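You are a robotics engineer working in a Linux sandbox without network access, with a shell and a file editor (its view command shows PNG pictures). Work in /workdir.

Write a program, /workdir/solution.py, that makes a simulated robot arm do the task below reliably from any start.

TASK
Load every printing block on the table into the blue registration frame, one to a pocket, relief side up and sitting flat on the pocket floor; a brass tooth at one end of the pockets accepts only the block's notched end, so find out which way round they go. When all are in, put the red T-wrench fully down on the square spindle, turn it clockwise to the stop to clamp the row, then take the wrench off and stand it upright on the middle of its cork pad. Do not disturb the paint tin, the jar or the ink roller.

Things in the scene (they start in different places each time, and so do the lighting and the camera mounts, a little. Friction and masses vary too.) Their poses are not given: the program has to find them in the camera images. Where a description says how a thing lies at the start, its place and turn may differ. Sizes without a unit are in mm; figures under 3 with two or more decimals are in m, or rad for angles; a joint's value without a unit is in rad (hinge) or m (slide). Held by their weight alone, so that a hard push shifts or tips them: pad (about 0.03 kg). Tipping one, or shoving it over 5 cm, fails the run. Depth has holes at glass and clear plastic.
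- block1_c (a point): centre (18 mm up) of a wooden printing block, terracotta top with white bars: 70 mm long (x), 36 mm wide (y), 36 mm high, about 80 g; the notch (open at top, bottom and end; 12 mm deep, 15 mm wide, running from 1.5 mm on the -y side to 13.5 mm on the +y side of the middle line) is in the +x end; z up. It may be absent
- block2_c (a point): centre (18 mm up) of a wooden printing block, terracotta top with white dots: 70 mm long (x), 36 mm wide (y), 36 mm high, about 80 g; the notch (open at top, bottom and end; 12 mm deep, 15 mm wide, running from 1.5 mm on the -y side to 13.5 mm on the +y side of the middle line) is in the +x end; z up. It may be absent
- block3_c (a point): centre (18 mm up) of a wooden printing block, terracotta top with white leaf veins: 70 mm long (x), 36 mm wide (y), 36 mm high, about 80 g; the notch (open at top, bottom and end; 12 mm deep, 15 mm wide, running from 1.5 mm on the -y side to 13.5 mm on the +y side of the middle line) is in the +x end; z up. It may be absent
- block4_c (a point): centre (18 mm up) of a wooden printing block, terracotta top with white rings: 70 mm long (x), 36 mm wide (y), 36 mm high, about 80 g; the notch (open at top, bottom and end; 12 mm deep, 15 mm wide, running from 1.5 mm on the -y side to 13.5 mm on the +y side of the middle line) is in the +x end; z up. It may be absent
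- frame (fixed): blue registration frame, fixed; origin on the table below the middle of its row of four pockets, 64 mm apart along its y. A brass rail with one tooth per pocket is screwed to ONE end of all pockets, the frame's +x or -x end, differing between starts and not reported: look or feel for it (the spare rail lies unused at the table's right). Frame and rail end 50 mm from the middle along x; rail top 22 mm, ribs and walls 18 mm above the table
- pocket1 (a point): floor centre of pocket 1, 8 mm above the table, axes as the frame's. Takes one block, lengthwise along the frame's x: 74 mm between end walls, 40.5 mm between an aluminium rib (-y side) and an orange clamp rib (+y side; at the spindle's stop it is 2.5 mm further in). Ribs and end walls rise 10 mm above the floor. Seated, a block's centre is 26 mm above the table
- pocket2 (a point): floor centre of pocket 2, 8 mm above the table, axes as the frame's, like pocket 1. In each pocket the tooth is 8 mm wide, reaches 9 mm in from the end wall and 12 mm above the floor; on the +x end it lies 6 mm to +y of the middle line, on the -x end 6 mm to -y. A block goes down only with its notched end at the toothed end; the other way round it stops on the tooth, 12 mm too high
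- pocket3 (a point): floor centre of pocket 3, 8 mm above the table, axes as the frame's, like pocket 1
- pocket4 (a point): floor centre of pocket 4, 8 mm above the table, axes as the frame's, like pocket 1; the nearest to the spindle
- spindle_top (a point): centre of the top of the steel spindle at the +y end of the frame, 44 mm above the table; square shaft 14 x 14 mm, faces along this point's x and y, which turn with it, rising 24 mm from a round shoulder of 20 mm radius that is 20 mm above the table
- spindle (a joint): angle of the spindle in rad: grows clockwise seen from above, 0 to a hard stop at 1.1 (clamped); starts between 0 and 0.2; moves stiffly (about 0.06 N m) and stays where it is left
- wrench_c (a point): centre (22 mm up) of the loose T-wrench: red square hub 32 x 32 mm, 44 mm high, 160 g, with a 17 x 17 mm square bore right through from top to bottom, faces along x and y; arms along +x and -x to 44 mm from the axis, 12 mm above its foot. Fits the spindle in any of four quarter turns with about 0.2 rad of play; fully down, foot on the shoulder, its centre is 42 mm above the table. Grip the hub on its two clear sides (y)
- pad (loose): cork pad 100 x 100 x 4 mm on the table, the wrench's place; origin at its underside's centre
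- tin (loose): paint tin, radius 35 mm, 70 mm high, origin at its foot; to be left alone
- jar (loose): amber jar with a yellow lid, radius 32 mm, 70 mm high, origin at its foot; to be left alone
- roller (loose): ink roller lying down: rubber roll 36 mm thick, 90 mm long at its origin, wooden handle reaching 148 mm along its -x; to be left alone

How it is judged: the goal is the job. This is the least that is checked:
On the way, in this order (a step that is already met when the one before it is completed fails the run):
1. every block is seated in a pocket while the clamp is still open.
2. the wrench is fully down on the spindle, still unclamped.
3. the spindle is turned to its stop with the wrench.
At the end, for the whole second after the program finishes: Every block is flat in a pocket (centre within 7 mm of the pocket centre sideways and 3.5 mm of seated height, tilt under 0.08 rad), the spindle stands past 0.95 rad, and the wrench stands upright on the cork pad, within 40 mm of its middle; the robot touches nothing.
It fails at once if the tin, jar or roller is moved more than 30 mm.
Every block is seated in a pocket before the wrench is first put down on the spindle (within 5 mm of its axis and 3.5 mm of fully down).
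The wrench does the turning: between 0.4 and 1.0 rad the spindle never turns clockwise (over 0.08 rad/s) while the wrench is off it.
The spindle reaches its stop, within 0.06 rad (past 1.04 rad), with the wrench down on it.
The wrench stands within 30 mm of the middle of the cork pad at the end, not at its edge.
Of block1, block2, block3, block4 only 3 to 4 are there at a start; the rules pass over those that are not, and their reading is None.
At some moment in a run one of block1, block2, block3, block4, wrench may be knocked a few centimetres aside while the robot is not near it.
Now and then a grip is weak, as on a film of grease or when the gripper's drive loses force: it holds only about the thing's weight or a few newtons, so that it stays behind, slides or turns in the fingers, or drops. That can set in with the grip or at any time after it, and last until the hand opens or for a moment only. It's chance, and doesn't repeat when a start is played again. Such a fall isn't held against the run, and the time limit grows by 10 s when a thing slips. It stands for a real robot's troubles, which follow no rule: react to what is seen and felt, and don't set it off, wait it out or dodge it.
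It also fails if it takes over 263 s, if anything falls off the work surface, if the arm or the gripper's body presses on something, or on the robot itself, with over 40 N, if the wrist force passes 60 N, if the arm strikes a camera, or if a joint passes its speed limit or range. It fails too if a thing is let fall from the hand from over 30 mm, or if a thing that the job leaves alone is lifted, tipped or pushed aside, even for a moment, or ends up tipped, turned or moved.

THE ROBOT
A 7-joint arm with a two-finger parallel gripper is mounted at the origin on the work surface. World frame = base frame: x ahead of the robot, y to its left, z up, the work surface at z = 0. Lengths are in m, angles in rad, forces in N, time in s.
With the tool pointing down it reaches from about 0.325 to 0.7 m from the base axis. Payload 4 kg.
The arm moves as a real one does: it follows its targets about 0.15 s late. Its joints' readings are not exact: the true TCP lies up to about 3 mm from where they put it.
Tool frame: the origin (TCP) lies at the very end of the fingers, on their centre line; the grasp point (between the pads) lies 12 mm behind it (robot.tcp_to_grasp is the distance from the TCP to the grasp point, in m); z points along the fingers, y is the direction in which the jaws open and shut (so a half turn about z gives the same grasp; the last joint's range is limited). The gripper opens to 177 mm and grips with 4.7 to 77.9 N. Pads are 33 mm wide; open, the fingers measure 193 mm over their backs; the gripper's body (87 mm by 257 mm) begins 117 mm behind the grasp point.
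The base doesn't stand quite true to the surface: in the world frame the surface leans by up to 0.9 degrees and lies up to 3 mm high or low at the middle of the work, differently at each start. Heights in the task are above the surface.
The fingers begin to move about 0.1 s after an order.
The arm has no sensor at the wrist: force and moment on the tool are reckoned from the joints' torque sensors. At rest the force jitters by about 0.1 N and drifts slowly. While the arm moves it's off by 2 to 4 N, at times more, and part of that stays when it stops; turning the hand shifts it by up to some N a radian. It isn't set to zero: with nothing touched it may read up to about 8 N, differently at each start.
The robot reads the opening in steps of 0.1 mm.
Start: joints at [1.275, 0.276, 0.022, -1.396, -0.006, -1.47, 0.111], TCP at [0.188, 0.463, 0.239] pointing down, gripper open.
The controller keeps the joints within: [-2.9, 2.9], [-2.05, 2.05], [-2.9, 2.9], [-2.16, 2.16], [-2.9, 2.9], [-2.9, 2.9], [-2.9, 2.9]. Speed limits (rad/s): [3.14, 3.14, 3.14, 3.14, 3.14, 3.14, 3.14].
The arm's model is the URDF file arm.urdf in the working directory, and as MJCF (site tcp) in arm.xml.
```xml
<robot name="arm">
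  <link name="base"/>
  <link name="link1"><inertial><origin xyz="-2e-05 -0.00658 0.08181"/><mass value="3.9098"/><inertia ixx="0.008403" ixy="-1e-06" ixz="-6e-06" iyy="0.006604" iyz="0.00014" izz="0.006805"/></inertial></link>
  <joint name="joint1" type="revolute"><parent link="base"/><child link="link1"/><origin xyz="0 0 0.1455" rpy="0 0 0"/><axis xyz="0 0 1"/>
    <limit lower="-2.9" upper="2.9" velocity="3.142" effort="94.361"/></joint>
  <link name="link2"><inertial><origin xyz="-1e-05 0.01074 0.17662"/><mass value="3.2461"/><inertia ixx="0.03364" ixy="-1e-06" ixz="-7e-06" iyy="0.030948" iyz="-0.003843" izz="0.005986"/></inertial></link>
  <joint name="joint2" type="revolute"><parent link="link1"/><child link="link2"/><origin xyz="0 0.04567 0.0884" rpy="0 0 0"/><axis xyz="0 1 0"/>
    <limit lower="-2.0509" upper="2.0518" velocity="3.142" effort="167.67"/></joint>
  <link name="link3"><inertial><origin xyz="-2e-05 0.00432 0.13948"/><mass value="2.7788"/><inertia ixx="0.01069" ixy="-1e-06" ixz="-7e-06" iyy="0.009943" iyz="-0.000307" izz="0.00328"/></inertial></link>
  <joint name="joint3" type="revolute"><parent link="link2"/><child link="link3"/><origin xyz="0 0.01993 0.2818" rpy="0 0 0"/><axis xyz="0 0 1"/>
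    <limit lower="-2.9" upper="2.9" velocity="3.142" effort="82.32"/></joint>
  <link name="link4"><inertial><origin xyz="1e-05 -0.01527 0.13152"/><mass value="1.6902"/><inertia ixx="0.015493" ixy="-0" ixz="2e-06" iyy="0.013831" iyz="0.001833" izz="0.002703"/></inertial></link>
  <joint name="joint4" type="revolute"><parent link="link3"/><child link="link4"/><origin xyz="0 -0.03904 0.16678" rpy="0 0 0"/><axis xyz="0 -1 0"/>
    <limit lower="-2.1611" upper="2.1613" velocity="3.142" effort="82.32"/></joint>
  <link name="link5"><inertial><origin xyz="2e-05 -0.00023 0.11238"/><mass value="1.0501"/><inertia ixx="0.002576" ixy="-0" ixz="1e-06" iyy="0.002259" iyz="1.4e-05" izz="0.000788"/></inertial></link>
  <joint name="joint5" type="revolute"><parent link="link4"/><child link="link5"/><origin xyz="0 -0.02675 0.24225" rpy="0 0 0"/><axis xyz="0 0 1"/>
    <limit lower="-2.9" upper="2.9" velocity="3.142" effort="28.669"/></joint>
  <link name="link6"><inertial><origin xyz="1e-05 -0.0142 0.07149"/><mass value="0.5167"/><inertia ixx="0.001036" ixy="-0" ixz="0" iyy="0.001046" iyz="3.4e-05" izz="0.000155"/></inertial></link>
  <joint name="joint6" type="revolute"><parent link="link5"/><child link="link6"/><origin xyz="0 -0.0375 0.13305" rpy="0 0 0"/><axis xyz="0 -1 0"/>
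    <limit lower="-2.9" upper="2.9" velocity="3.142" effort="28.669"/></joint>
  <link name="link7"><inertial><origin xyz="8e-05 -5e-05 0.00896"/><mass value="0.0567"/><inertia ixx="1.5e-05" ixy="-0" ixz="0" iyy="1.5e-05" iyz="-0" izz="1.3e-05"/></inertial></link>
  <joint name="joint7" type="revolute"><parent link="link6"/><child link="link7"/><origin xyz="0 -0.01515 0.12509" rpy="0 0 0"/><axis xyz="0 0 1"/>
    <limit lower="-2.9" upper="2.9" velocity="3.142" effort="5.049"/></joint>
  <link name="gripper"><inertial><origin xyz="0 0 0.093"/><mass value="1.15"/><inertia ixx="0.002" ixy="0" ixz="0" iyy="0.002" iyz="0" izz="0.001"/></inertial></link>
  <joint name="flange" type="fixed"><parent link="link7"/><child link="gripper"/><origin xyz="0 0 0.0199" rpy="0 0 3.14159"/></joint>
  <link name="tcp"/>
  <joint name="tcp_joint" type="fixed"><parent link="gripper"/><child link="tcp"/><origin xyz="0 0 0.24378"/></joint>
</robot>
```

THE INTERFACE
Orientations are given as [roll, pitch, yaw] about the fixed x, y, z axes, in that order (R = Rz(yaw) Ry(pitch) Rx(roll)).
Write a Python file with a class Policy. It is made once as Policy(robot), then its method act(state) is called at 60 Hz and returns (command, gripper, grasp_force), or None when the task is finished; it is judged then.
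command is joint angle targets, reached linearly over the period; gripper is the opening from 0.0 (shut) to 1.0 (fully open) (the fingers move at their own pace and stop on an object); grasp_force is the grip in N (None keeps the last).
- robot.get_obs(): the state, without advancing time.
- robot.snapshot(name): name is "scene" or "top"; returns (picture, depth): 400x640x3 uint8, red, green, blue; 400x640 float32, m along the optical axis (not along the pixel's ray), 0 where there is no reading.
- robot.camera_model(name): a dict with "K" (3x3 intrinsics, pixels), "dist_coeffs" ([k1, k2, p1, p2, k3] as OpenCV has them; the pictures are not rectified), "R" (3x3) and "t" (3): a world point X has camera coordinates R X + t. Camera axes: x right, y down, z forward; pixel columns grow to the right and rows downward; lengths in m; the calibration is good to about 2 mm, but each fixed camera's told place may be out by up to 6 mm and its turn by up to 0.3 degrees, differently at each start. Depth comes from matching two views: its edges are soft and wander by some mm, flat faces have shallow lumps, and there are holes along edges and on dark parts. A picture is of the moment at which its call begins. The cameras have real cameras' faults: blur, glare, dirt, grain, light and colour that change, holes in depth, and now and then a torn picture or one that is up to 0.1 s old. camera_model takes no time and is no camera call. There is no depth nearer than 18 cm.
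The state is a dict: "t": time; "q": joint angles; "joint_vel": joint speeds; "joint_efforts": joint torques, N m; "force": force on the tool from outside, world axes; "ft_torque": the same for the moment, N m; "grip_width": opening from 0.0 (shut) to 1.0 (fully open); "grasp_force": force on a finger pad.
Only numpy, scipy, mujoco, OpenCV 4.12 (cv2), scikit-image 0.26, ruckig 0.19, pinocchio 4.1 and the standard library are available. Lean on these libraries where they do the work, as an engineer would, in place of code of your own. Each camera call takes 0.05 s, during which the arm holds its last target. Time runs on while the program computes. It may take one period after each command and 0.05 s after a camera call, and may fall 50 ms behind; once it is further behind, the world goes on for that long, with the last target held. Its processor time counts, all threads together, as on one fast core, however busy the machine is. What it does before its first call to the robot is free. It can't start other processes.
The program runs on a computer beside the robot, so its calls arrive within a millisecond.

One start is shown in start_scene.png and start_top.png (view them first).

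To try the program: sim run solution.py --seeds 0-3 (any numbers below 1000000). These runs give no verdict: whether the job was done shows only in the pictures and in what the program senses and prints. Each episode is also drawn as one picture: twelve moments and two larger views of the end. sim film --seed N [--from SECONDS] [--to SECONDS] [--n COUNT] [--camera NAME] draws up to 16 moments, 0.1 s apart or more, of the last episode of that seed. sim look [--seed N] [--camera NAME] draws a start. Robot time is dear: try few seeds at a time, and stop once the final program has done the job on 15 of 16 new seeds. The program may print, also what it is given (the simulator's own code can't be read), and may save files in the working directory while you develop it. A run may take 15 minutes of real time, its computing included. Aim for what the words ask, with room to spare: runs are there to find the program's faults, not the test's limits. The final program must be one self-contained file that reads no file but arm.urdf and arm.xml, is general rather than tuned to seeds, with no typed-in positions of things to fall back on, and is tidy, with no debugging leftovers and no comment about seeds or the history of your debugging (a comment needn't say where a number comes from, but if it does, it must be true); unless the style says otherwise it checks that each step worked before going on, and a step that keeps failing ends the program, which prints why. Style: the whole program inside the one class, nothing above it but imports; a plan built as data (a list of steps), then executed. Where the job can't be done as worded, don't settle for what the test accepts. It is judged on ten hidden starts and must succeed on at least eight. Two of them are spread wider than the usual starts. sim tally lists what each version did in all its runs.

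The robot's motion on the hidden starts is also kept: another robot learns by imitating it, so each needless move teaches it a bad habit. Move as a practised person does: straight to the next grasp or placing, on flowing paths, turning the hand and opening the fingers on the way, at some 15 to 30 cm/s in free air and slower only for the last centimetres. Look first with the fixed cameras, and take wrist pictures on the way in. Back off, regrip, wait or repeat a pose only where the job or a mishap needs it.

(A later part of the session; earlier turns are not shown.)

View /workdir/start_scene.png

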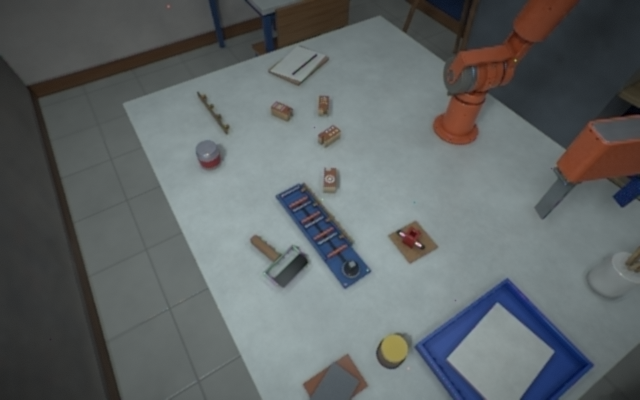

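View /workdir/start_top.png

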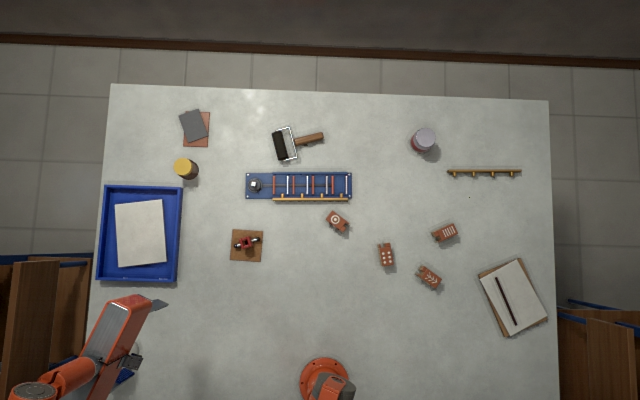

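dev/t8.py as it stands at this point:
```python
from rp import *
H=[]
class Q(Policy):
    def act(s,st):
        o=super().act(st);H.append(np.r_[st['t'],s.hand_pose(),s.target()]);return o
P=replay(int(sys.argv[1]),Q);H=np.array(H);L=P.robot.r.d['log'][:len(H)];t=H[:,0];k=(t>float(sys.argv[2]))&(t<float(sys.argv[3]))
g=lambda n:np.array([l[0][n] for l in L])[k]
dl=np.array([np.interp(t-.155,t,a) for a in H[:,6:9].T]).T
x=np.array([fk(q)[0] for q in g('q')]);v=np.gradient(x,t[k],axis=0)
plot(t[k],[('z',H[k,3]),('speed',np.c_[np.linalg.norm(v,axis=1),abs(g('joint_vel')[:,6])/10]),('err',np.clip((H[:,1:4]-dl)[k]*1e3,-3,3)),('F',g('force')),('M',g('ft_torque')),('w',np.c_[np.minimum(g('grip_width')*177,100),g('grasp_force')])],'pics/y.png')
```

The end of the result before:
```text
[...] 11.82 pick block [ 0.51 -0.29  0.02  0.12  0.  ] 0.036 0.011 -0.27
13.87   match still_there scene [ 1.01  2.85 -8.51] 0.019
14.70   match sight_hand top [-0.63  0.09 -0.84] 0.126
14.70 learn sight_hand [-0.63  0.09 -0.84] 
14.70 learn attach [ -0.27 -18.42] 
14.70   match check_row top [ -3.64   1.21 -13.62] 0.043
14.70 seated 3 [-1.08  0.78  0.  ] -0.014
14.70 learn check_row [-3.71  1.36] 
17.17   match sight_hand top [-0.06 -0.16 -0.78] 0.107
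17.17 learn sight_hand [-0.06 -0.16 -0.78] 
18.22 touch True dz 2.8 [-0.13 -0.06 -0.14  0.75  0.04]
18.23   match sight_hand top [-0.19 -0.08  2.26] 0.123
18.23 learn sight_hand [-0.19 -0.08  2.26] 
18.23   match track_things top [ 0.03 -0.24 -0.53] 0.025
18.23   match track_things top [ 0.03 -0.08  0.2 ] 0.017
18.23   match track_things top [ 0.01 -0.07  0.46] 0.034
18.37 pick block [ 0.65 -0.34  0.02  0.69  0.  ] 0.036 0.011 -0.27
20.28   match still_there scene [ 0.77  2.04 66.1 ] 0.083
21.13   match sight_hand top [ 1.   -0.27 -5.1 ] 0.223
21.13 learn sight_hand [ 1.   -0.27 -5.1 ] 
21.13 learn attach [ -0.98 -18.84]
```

```bash
cd /workdir/dev; OMP_NUM_THREADS=1 python3 t8.py 102 4 32 | tail -3; cat rp.py
```

View /workdir/pics/y.png

```text
Done: the blocks are clamped and the wrench is on its pad.
from lib import *
import time,os,sys;os.chdir('/workdir')
src=open(os.environ.get('SRC','solution.py')).read().replace('own, borrowed =','self.er=getattr(self,"er",[])[-1:]+[error];own, borrowed =').replace('        return x, misfit','        self.dbg=dict(locals())\n        return x, misfit')
exec(src+open('dev/trace.py').read());Policy.SAVE=False
def pic(d,k): return cv2.imread(d['name']+'_%d.png'%k),cv2.imread(d['name']+'_%dd.png'%k,-1).astype(np.float32)/1e4
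class Rp:
    def __init__(s,i): s.d=pickle.load(open(f'data/r{i}.pkl','rb'));s.i=0;s.used=set()
    def camera_model(s,n): return s.d['cams'][n]
    def nxt(s,n):
        j=min((j for j,c in enumerate(s.d['calls']) if c[0]==n),key=lambda j:(abs(s.d['calls'][j][1]-s.i),j in s.used,j));s.used.add(j);return s.d['calls'][j][2]
    def get_obs(s): return s.nxt('obs')
    def snapshot(s,n): return pic(s.d,s.nxt(n))
def replay(i,cls=None,tmax=1e9):
    r=Rp(i);P=(cls or Policy)(r)
    for r.i,l in enumerate(r.d['log']):
        if l[0]['t']>tmax or P.act(l[0]) is None:break
    return P
```

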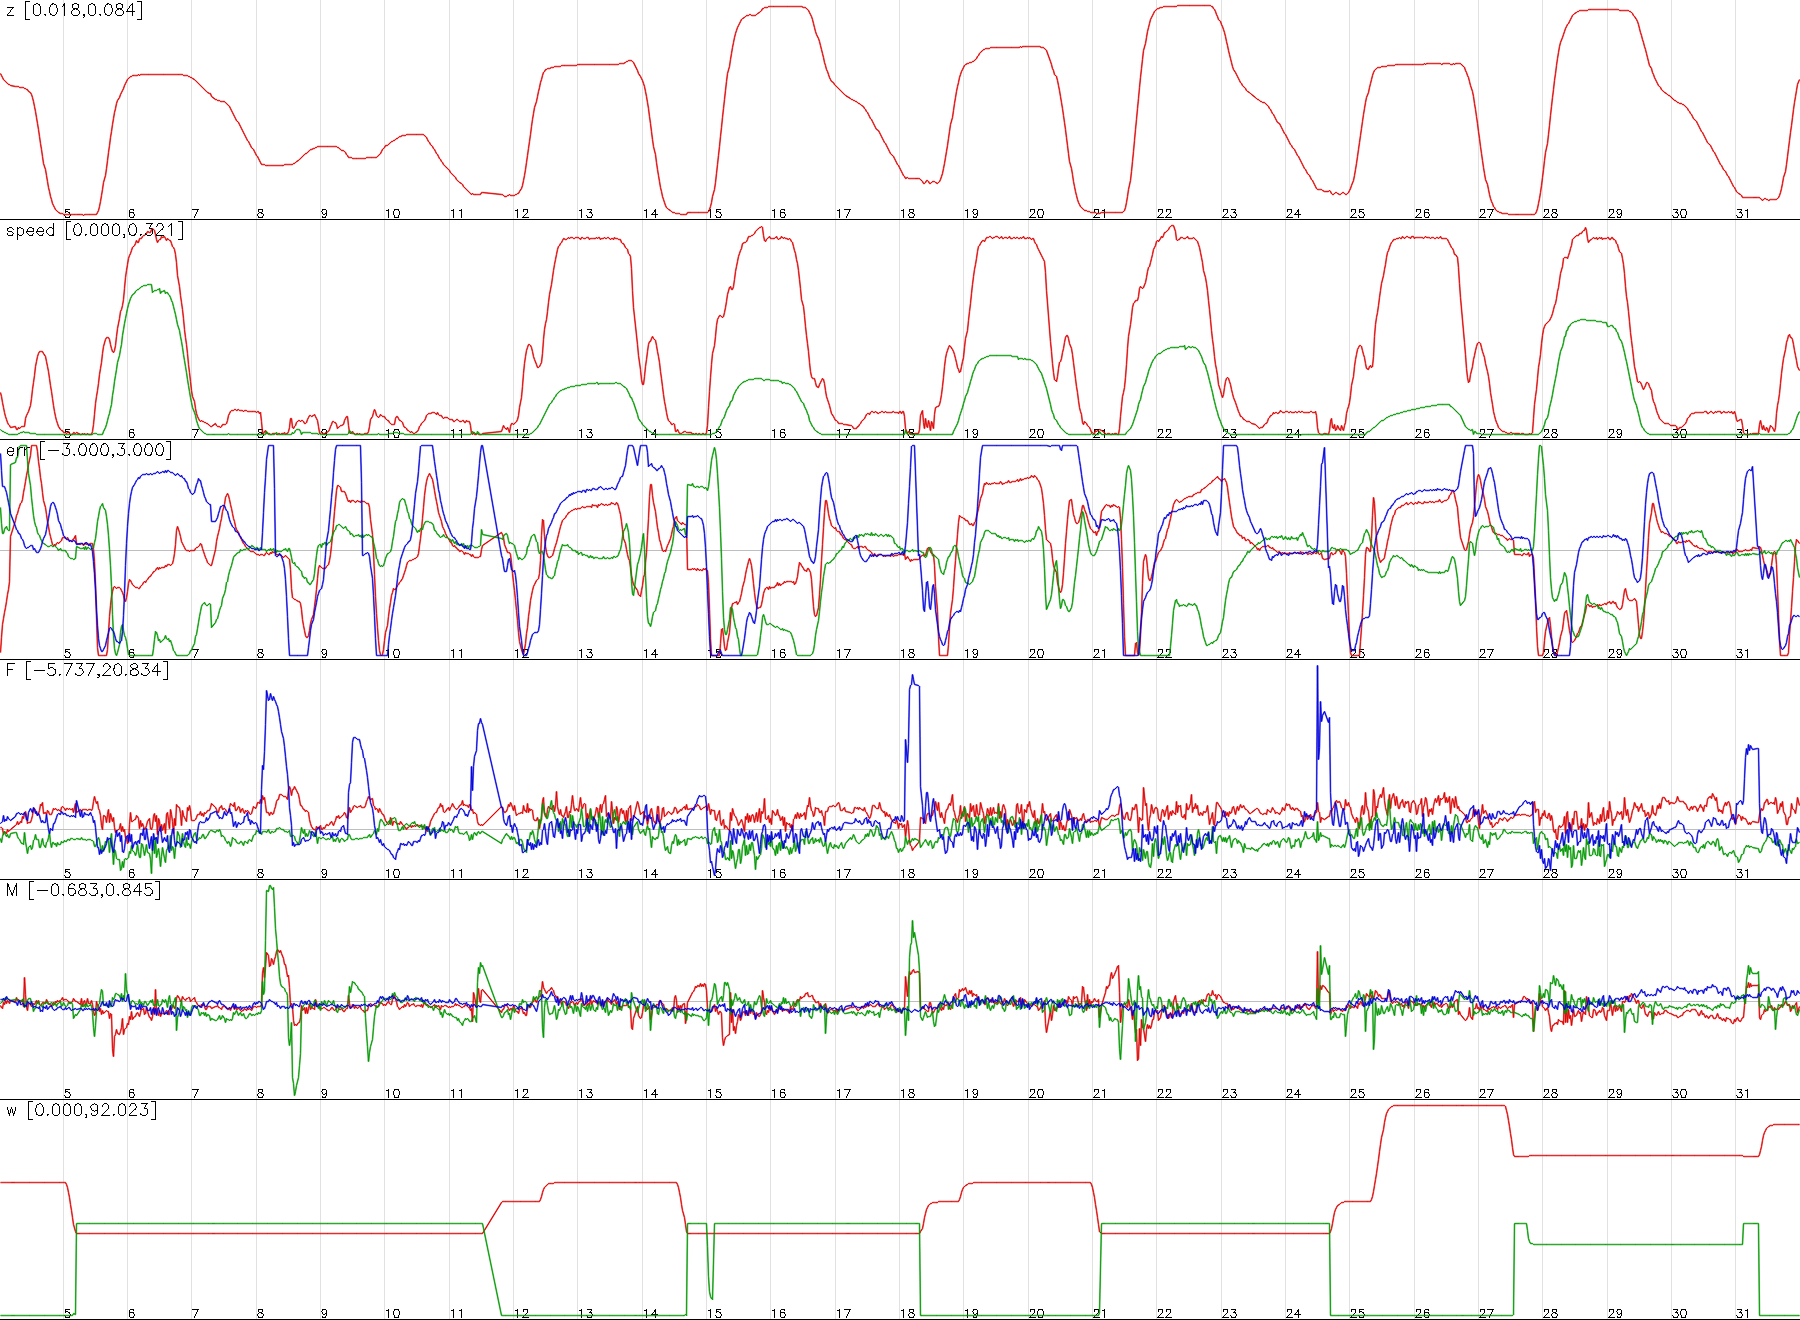

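```bash
cd /workdir; sim run solution.py --seeds 104-109
```

```text
seed 104: ran (43.61 s, 0.86 s of it while the program computed)
  peaks (forces smoothed over 0.04 s; joint_speed as a share of its limit): {'wrist_N': 25.25, 'joint_speed': 0.56}
  printed:
    Done: the blocks are clamped and the wrench is on its pad.
seed 105: ran (44.98 s, 0.89 s of it while the program computed)
  peaks (forces smoothed over 0.04 s; joint_speed as a share of its limit): {'wrist_N': 30.85, 'joint_speed': 0.75}
  printed:
    Done: the blocks are clamped and the wrench is on its pad.
seed 106: ran (39.36 s, 0.99 s of it while the program computed)
  peaks (forces smoothed over 0.04 s; joint_speed as a share of its limit): {'wrist_N': 19.75, 'joint_speed': 0.72}
  printed:
    5.3 s, seat_block: the block slipped out of the fingers
    Done: the blocks are clamped and the wrench is on its pad.
seed 107: ran (49.39 s, 1.07 s of it while the program computed)
  peaks (forces smoothed over 0.04 s; joint_speed as a share of its limit): {'wrist_N': 20.41, 'joint_speed': 0.66}
  printed:
    18.0 s, seat_block: the block slipped out of the fingers
    Done: the blocks are clamped and the wrench is on its pad.
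seed 108: ran (41.17 s, 0.77 s of it while the program computed)
  peaks (forces smoothed over 0.04 s; joint_speed as a share of its limit): {'wrist_N': 22.75, 'joint_speed': 0.63}
  printed:
    Done: the blocks are clamped and the wrench is on its pad.
seed 109: ran (39.03 s, 0.8 s of it while the program computed)
  peaks (forces smoothed over 0.04 s; joint_speed as a share of its limit): {'wrist_N': 18.4, 'joint_speed': 0.58}
  printed:
    Done: the blocks are clamped and the wrench is on its pad.
seed 104 drawn, picture: /workdir/pics/film_86_104.png
seed 105 drawn, picture: /workdir/pics/film_86_105.png
seed 106 drawn, picture: /workdir/pics/film_86_106.png
seed 107 drawn, picture: /workdir/pics/film_86_107.png
seed 108 drawn, picture: /workdir/pics/film_86_108.png
seed 109 drawn, picture: /workdir/pics/film_86_109.png
6 run
```

```bash
cd /workdir; python3 -c "
import cv2,numpy as np
for n,r in (('a',(104,105,106)),('b',(107,108,109))):
    cv2.imwrite(f'pics/end_{n}.png',np.vstack([cv2.imread(f'pics/film_86_{s}.png')[675:] for s in r]))"
```

View /workdir/pics/end_a.png

View /workdir/pics/end_b.png

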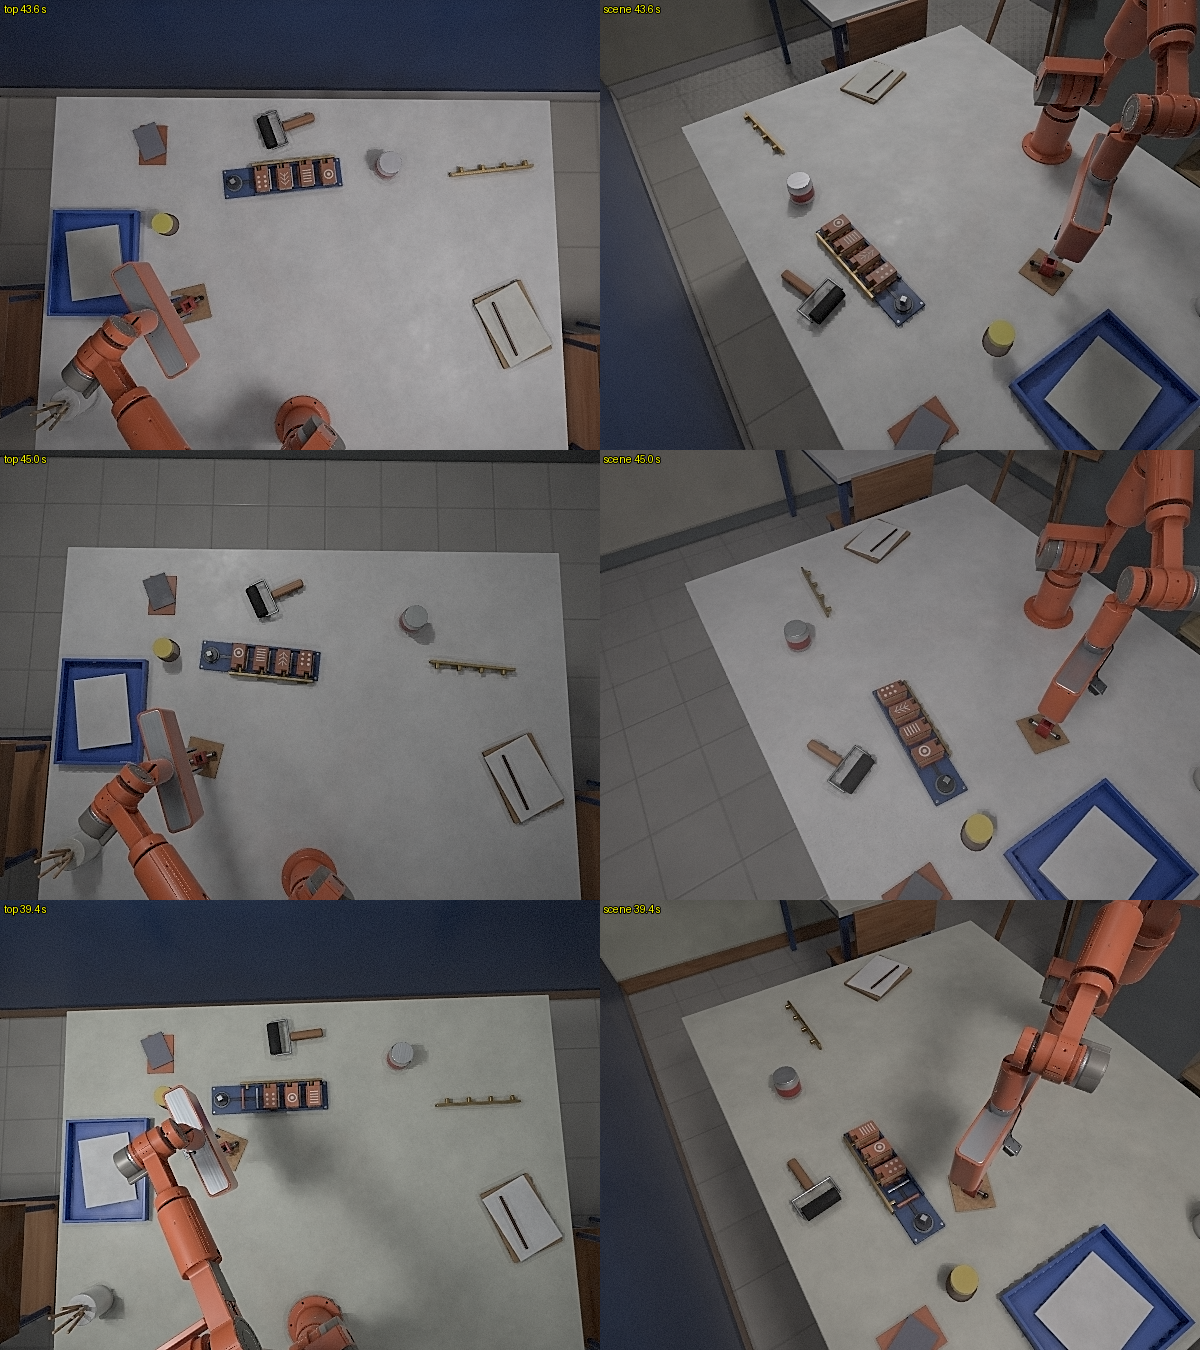

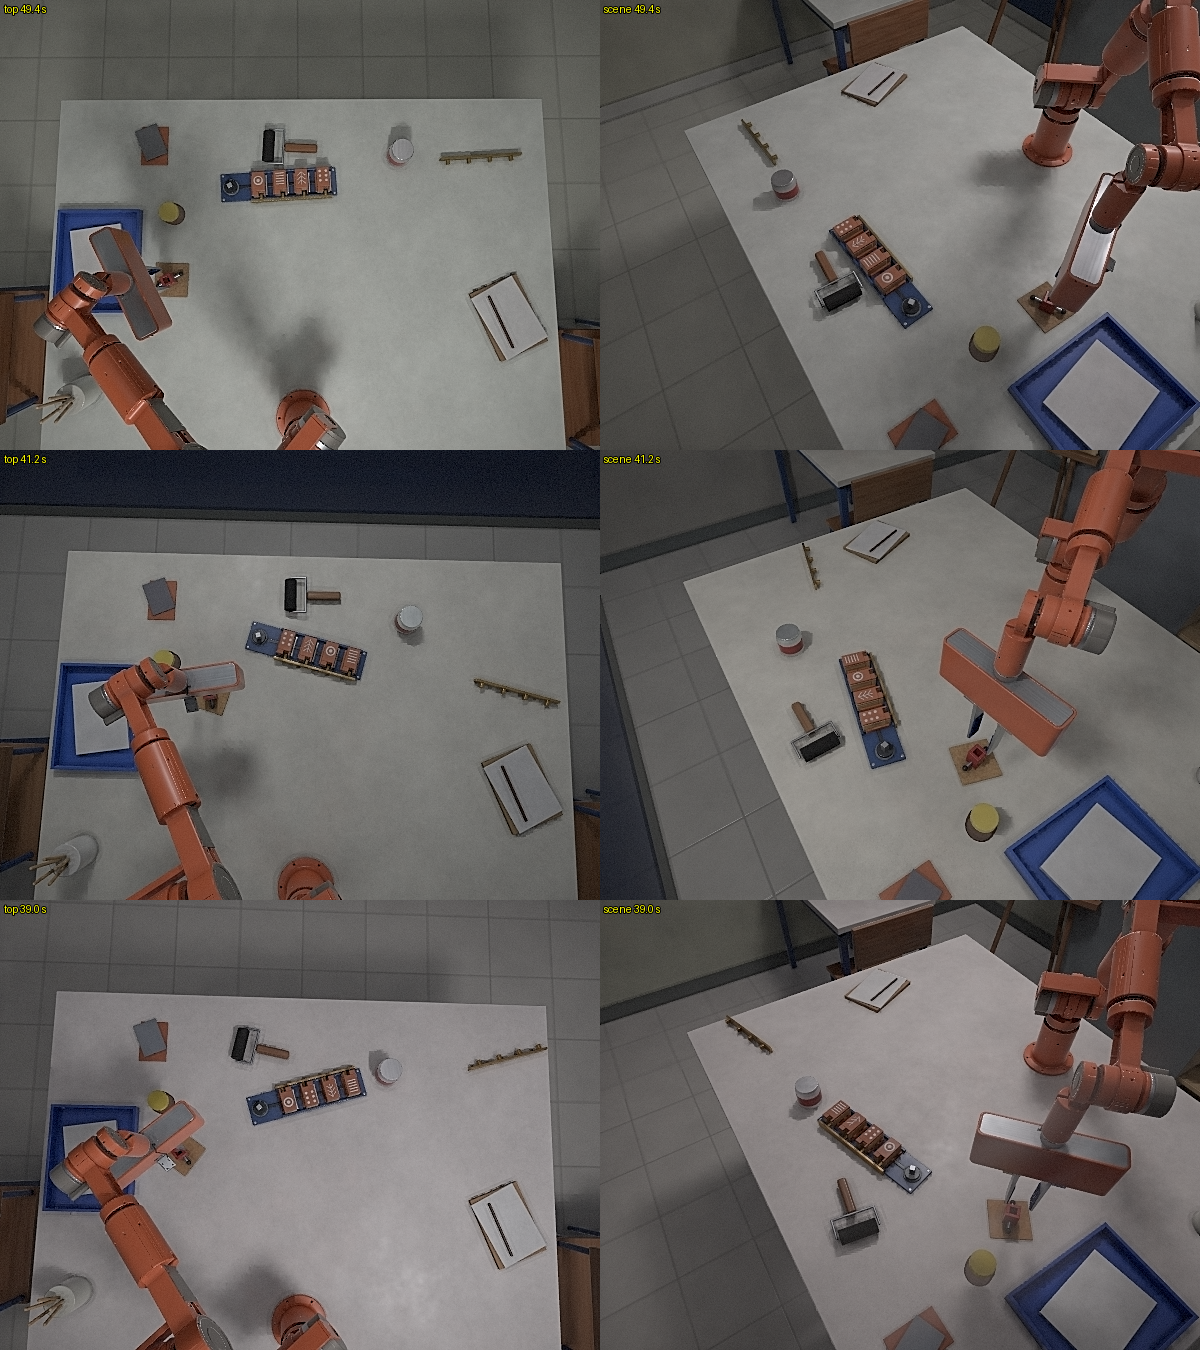

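```bash
cd /workdir; sim run solution.py --seeds 110-115; python3 -c "
import cv2,glob,numpy as np
for n,r in (('a',(110,111,112)),('b',(113,114,115))):
    cv2.imwrite(f'pics/end_{n}.png',np.vstack([cv2.imread(glob.glob(f'pics/film_*_{s}.png')[0])[675:] for s in r]))"; sim tally | tail -3
```

View /workdir/pics/end_a.png

View /workdir/pics/end_b.png

```text
seed 110: ran (43.69 s, 0.84 s of it while the program computed)
  peaks (forces smoothed over 0.04 s; joint_speed as a share of its limit): {'wrist_N': 25.02, 'joint_speed': 0.69}
  printed:
    Done: the blocks are clamped and the wrench is on its pad.
seed 111: ran (40.94 s, 0.94 s of it while the program computed)
  peaks (forces smoothed over 0.04 s; joint_speed as a share of its limit): {'wrist_N': 32.11, 'joint_speed': 0.65}
  printed:
    11.8 s, seat_block: the block slipped out of the fingers
    Done: the blocks are clamped and the wrench is on its pad.
seed 112: ran (36.43 s, 0.8 s of it while the program computed)
  peaks (forces smoothed over 0.04 s; joint_speed as a share of its limit): {'wrist_N': 22.06, 'joint_speed': 0.69}
  printed:
    Done: the blocks are clamped and the wrench is on its pad.
seed 113: ran (36.5 s, 0.7 s of it while the program computed)
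  peaks (forces smoothed over 0.04 s; joint_speed as a share of its limit): {'wrist_N': 23.75, 'joint_speed': 0.73}
  printed:
    Done: the blocks are clamped and the wrench is on its pad.
seed 114: ran (37.43 s, 0.79 s of it while the program computed)
  peaks (forces smoothed over 0.04 s; joint_speed as a share of its limit): {'wrist_N': 26.51, 'joint_speed': 0.73}
  printed:
    Done: the blocks are clamped and the wrench is on its pad.
seed 115: ran (35.98 s, 0.76 s of it while the program computed)
  peaks (forces smoothed over 0.04 s; joint_speed as a share of its limit): {'wrist_N': 22.16, 'joint_speed': 0.41}
  printed:
    Done: the blocks are clamped and the wrench is on its pad.
seed 110 drawn, picture: /workdir/pics/film_92_110.png
seed 111 drawn, picture: /workdir/pics/film_92_111.png
seed 112 drawn, picture: /workdir/pics/film_92_112.png
seed 113 drawn, picture: /workdir/pics/film_92_113.png
seed 114 drawn, picture: /workdir/pics/film_92_114.png
seed 115 drawn, picture: /workdir/pics/film_92_115.png
6 run
version 14, dev/traced.py: 3 runs, on seeds 13-15; peak wrist force 32 N, highest fall 0 mm, largest shift of a thing to be left alone 0 mm
version 15, solution.py as it stands: 16 runs, on seeds 100-115; peak wrist force 32 N, highest fall 0 mm, largest shift of a thing to be left alone 0 mm
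version 16, dev/traced.py: 2 runs, on seeds 101-102; peak wrist force 28 N, highest fall 0 mm, largest shift of a thing to be left alone 0 mm
```

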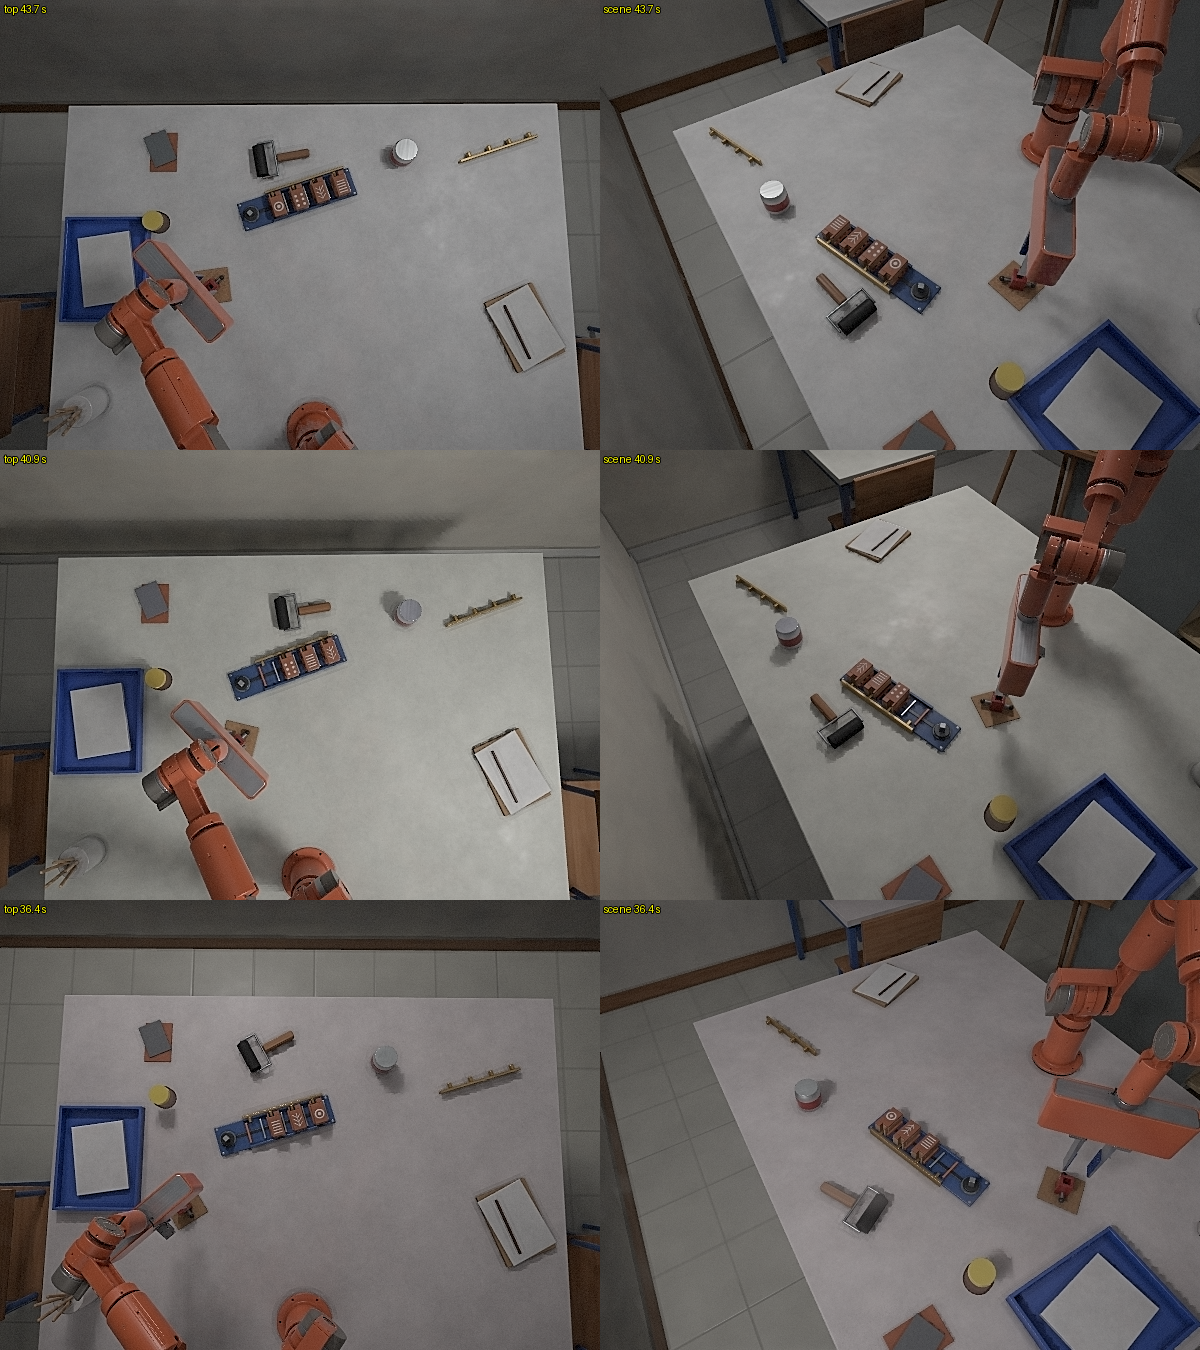

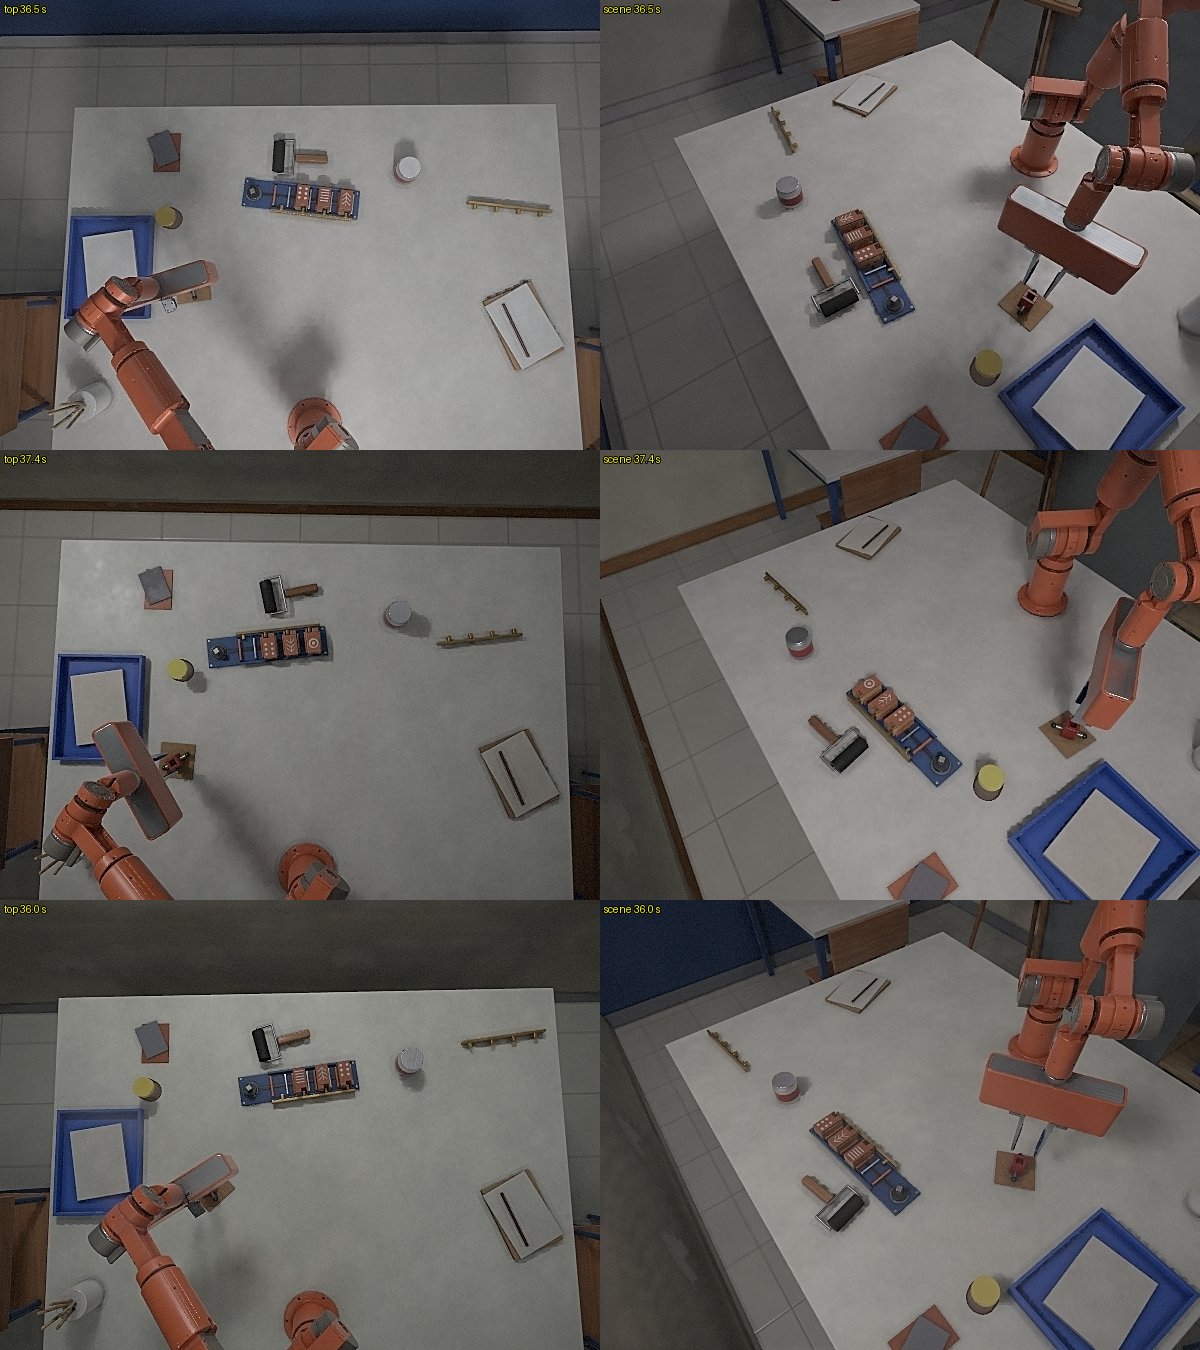

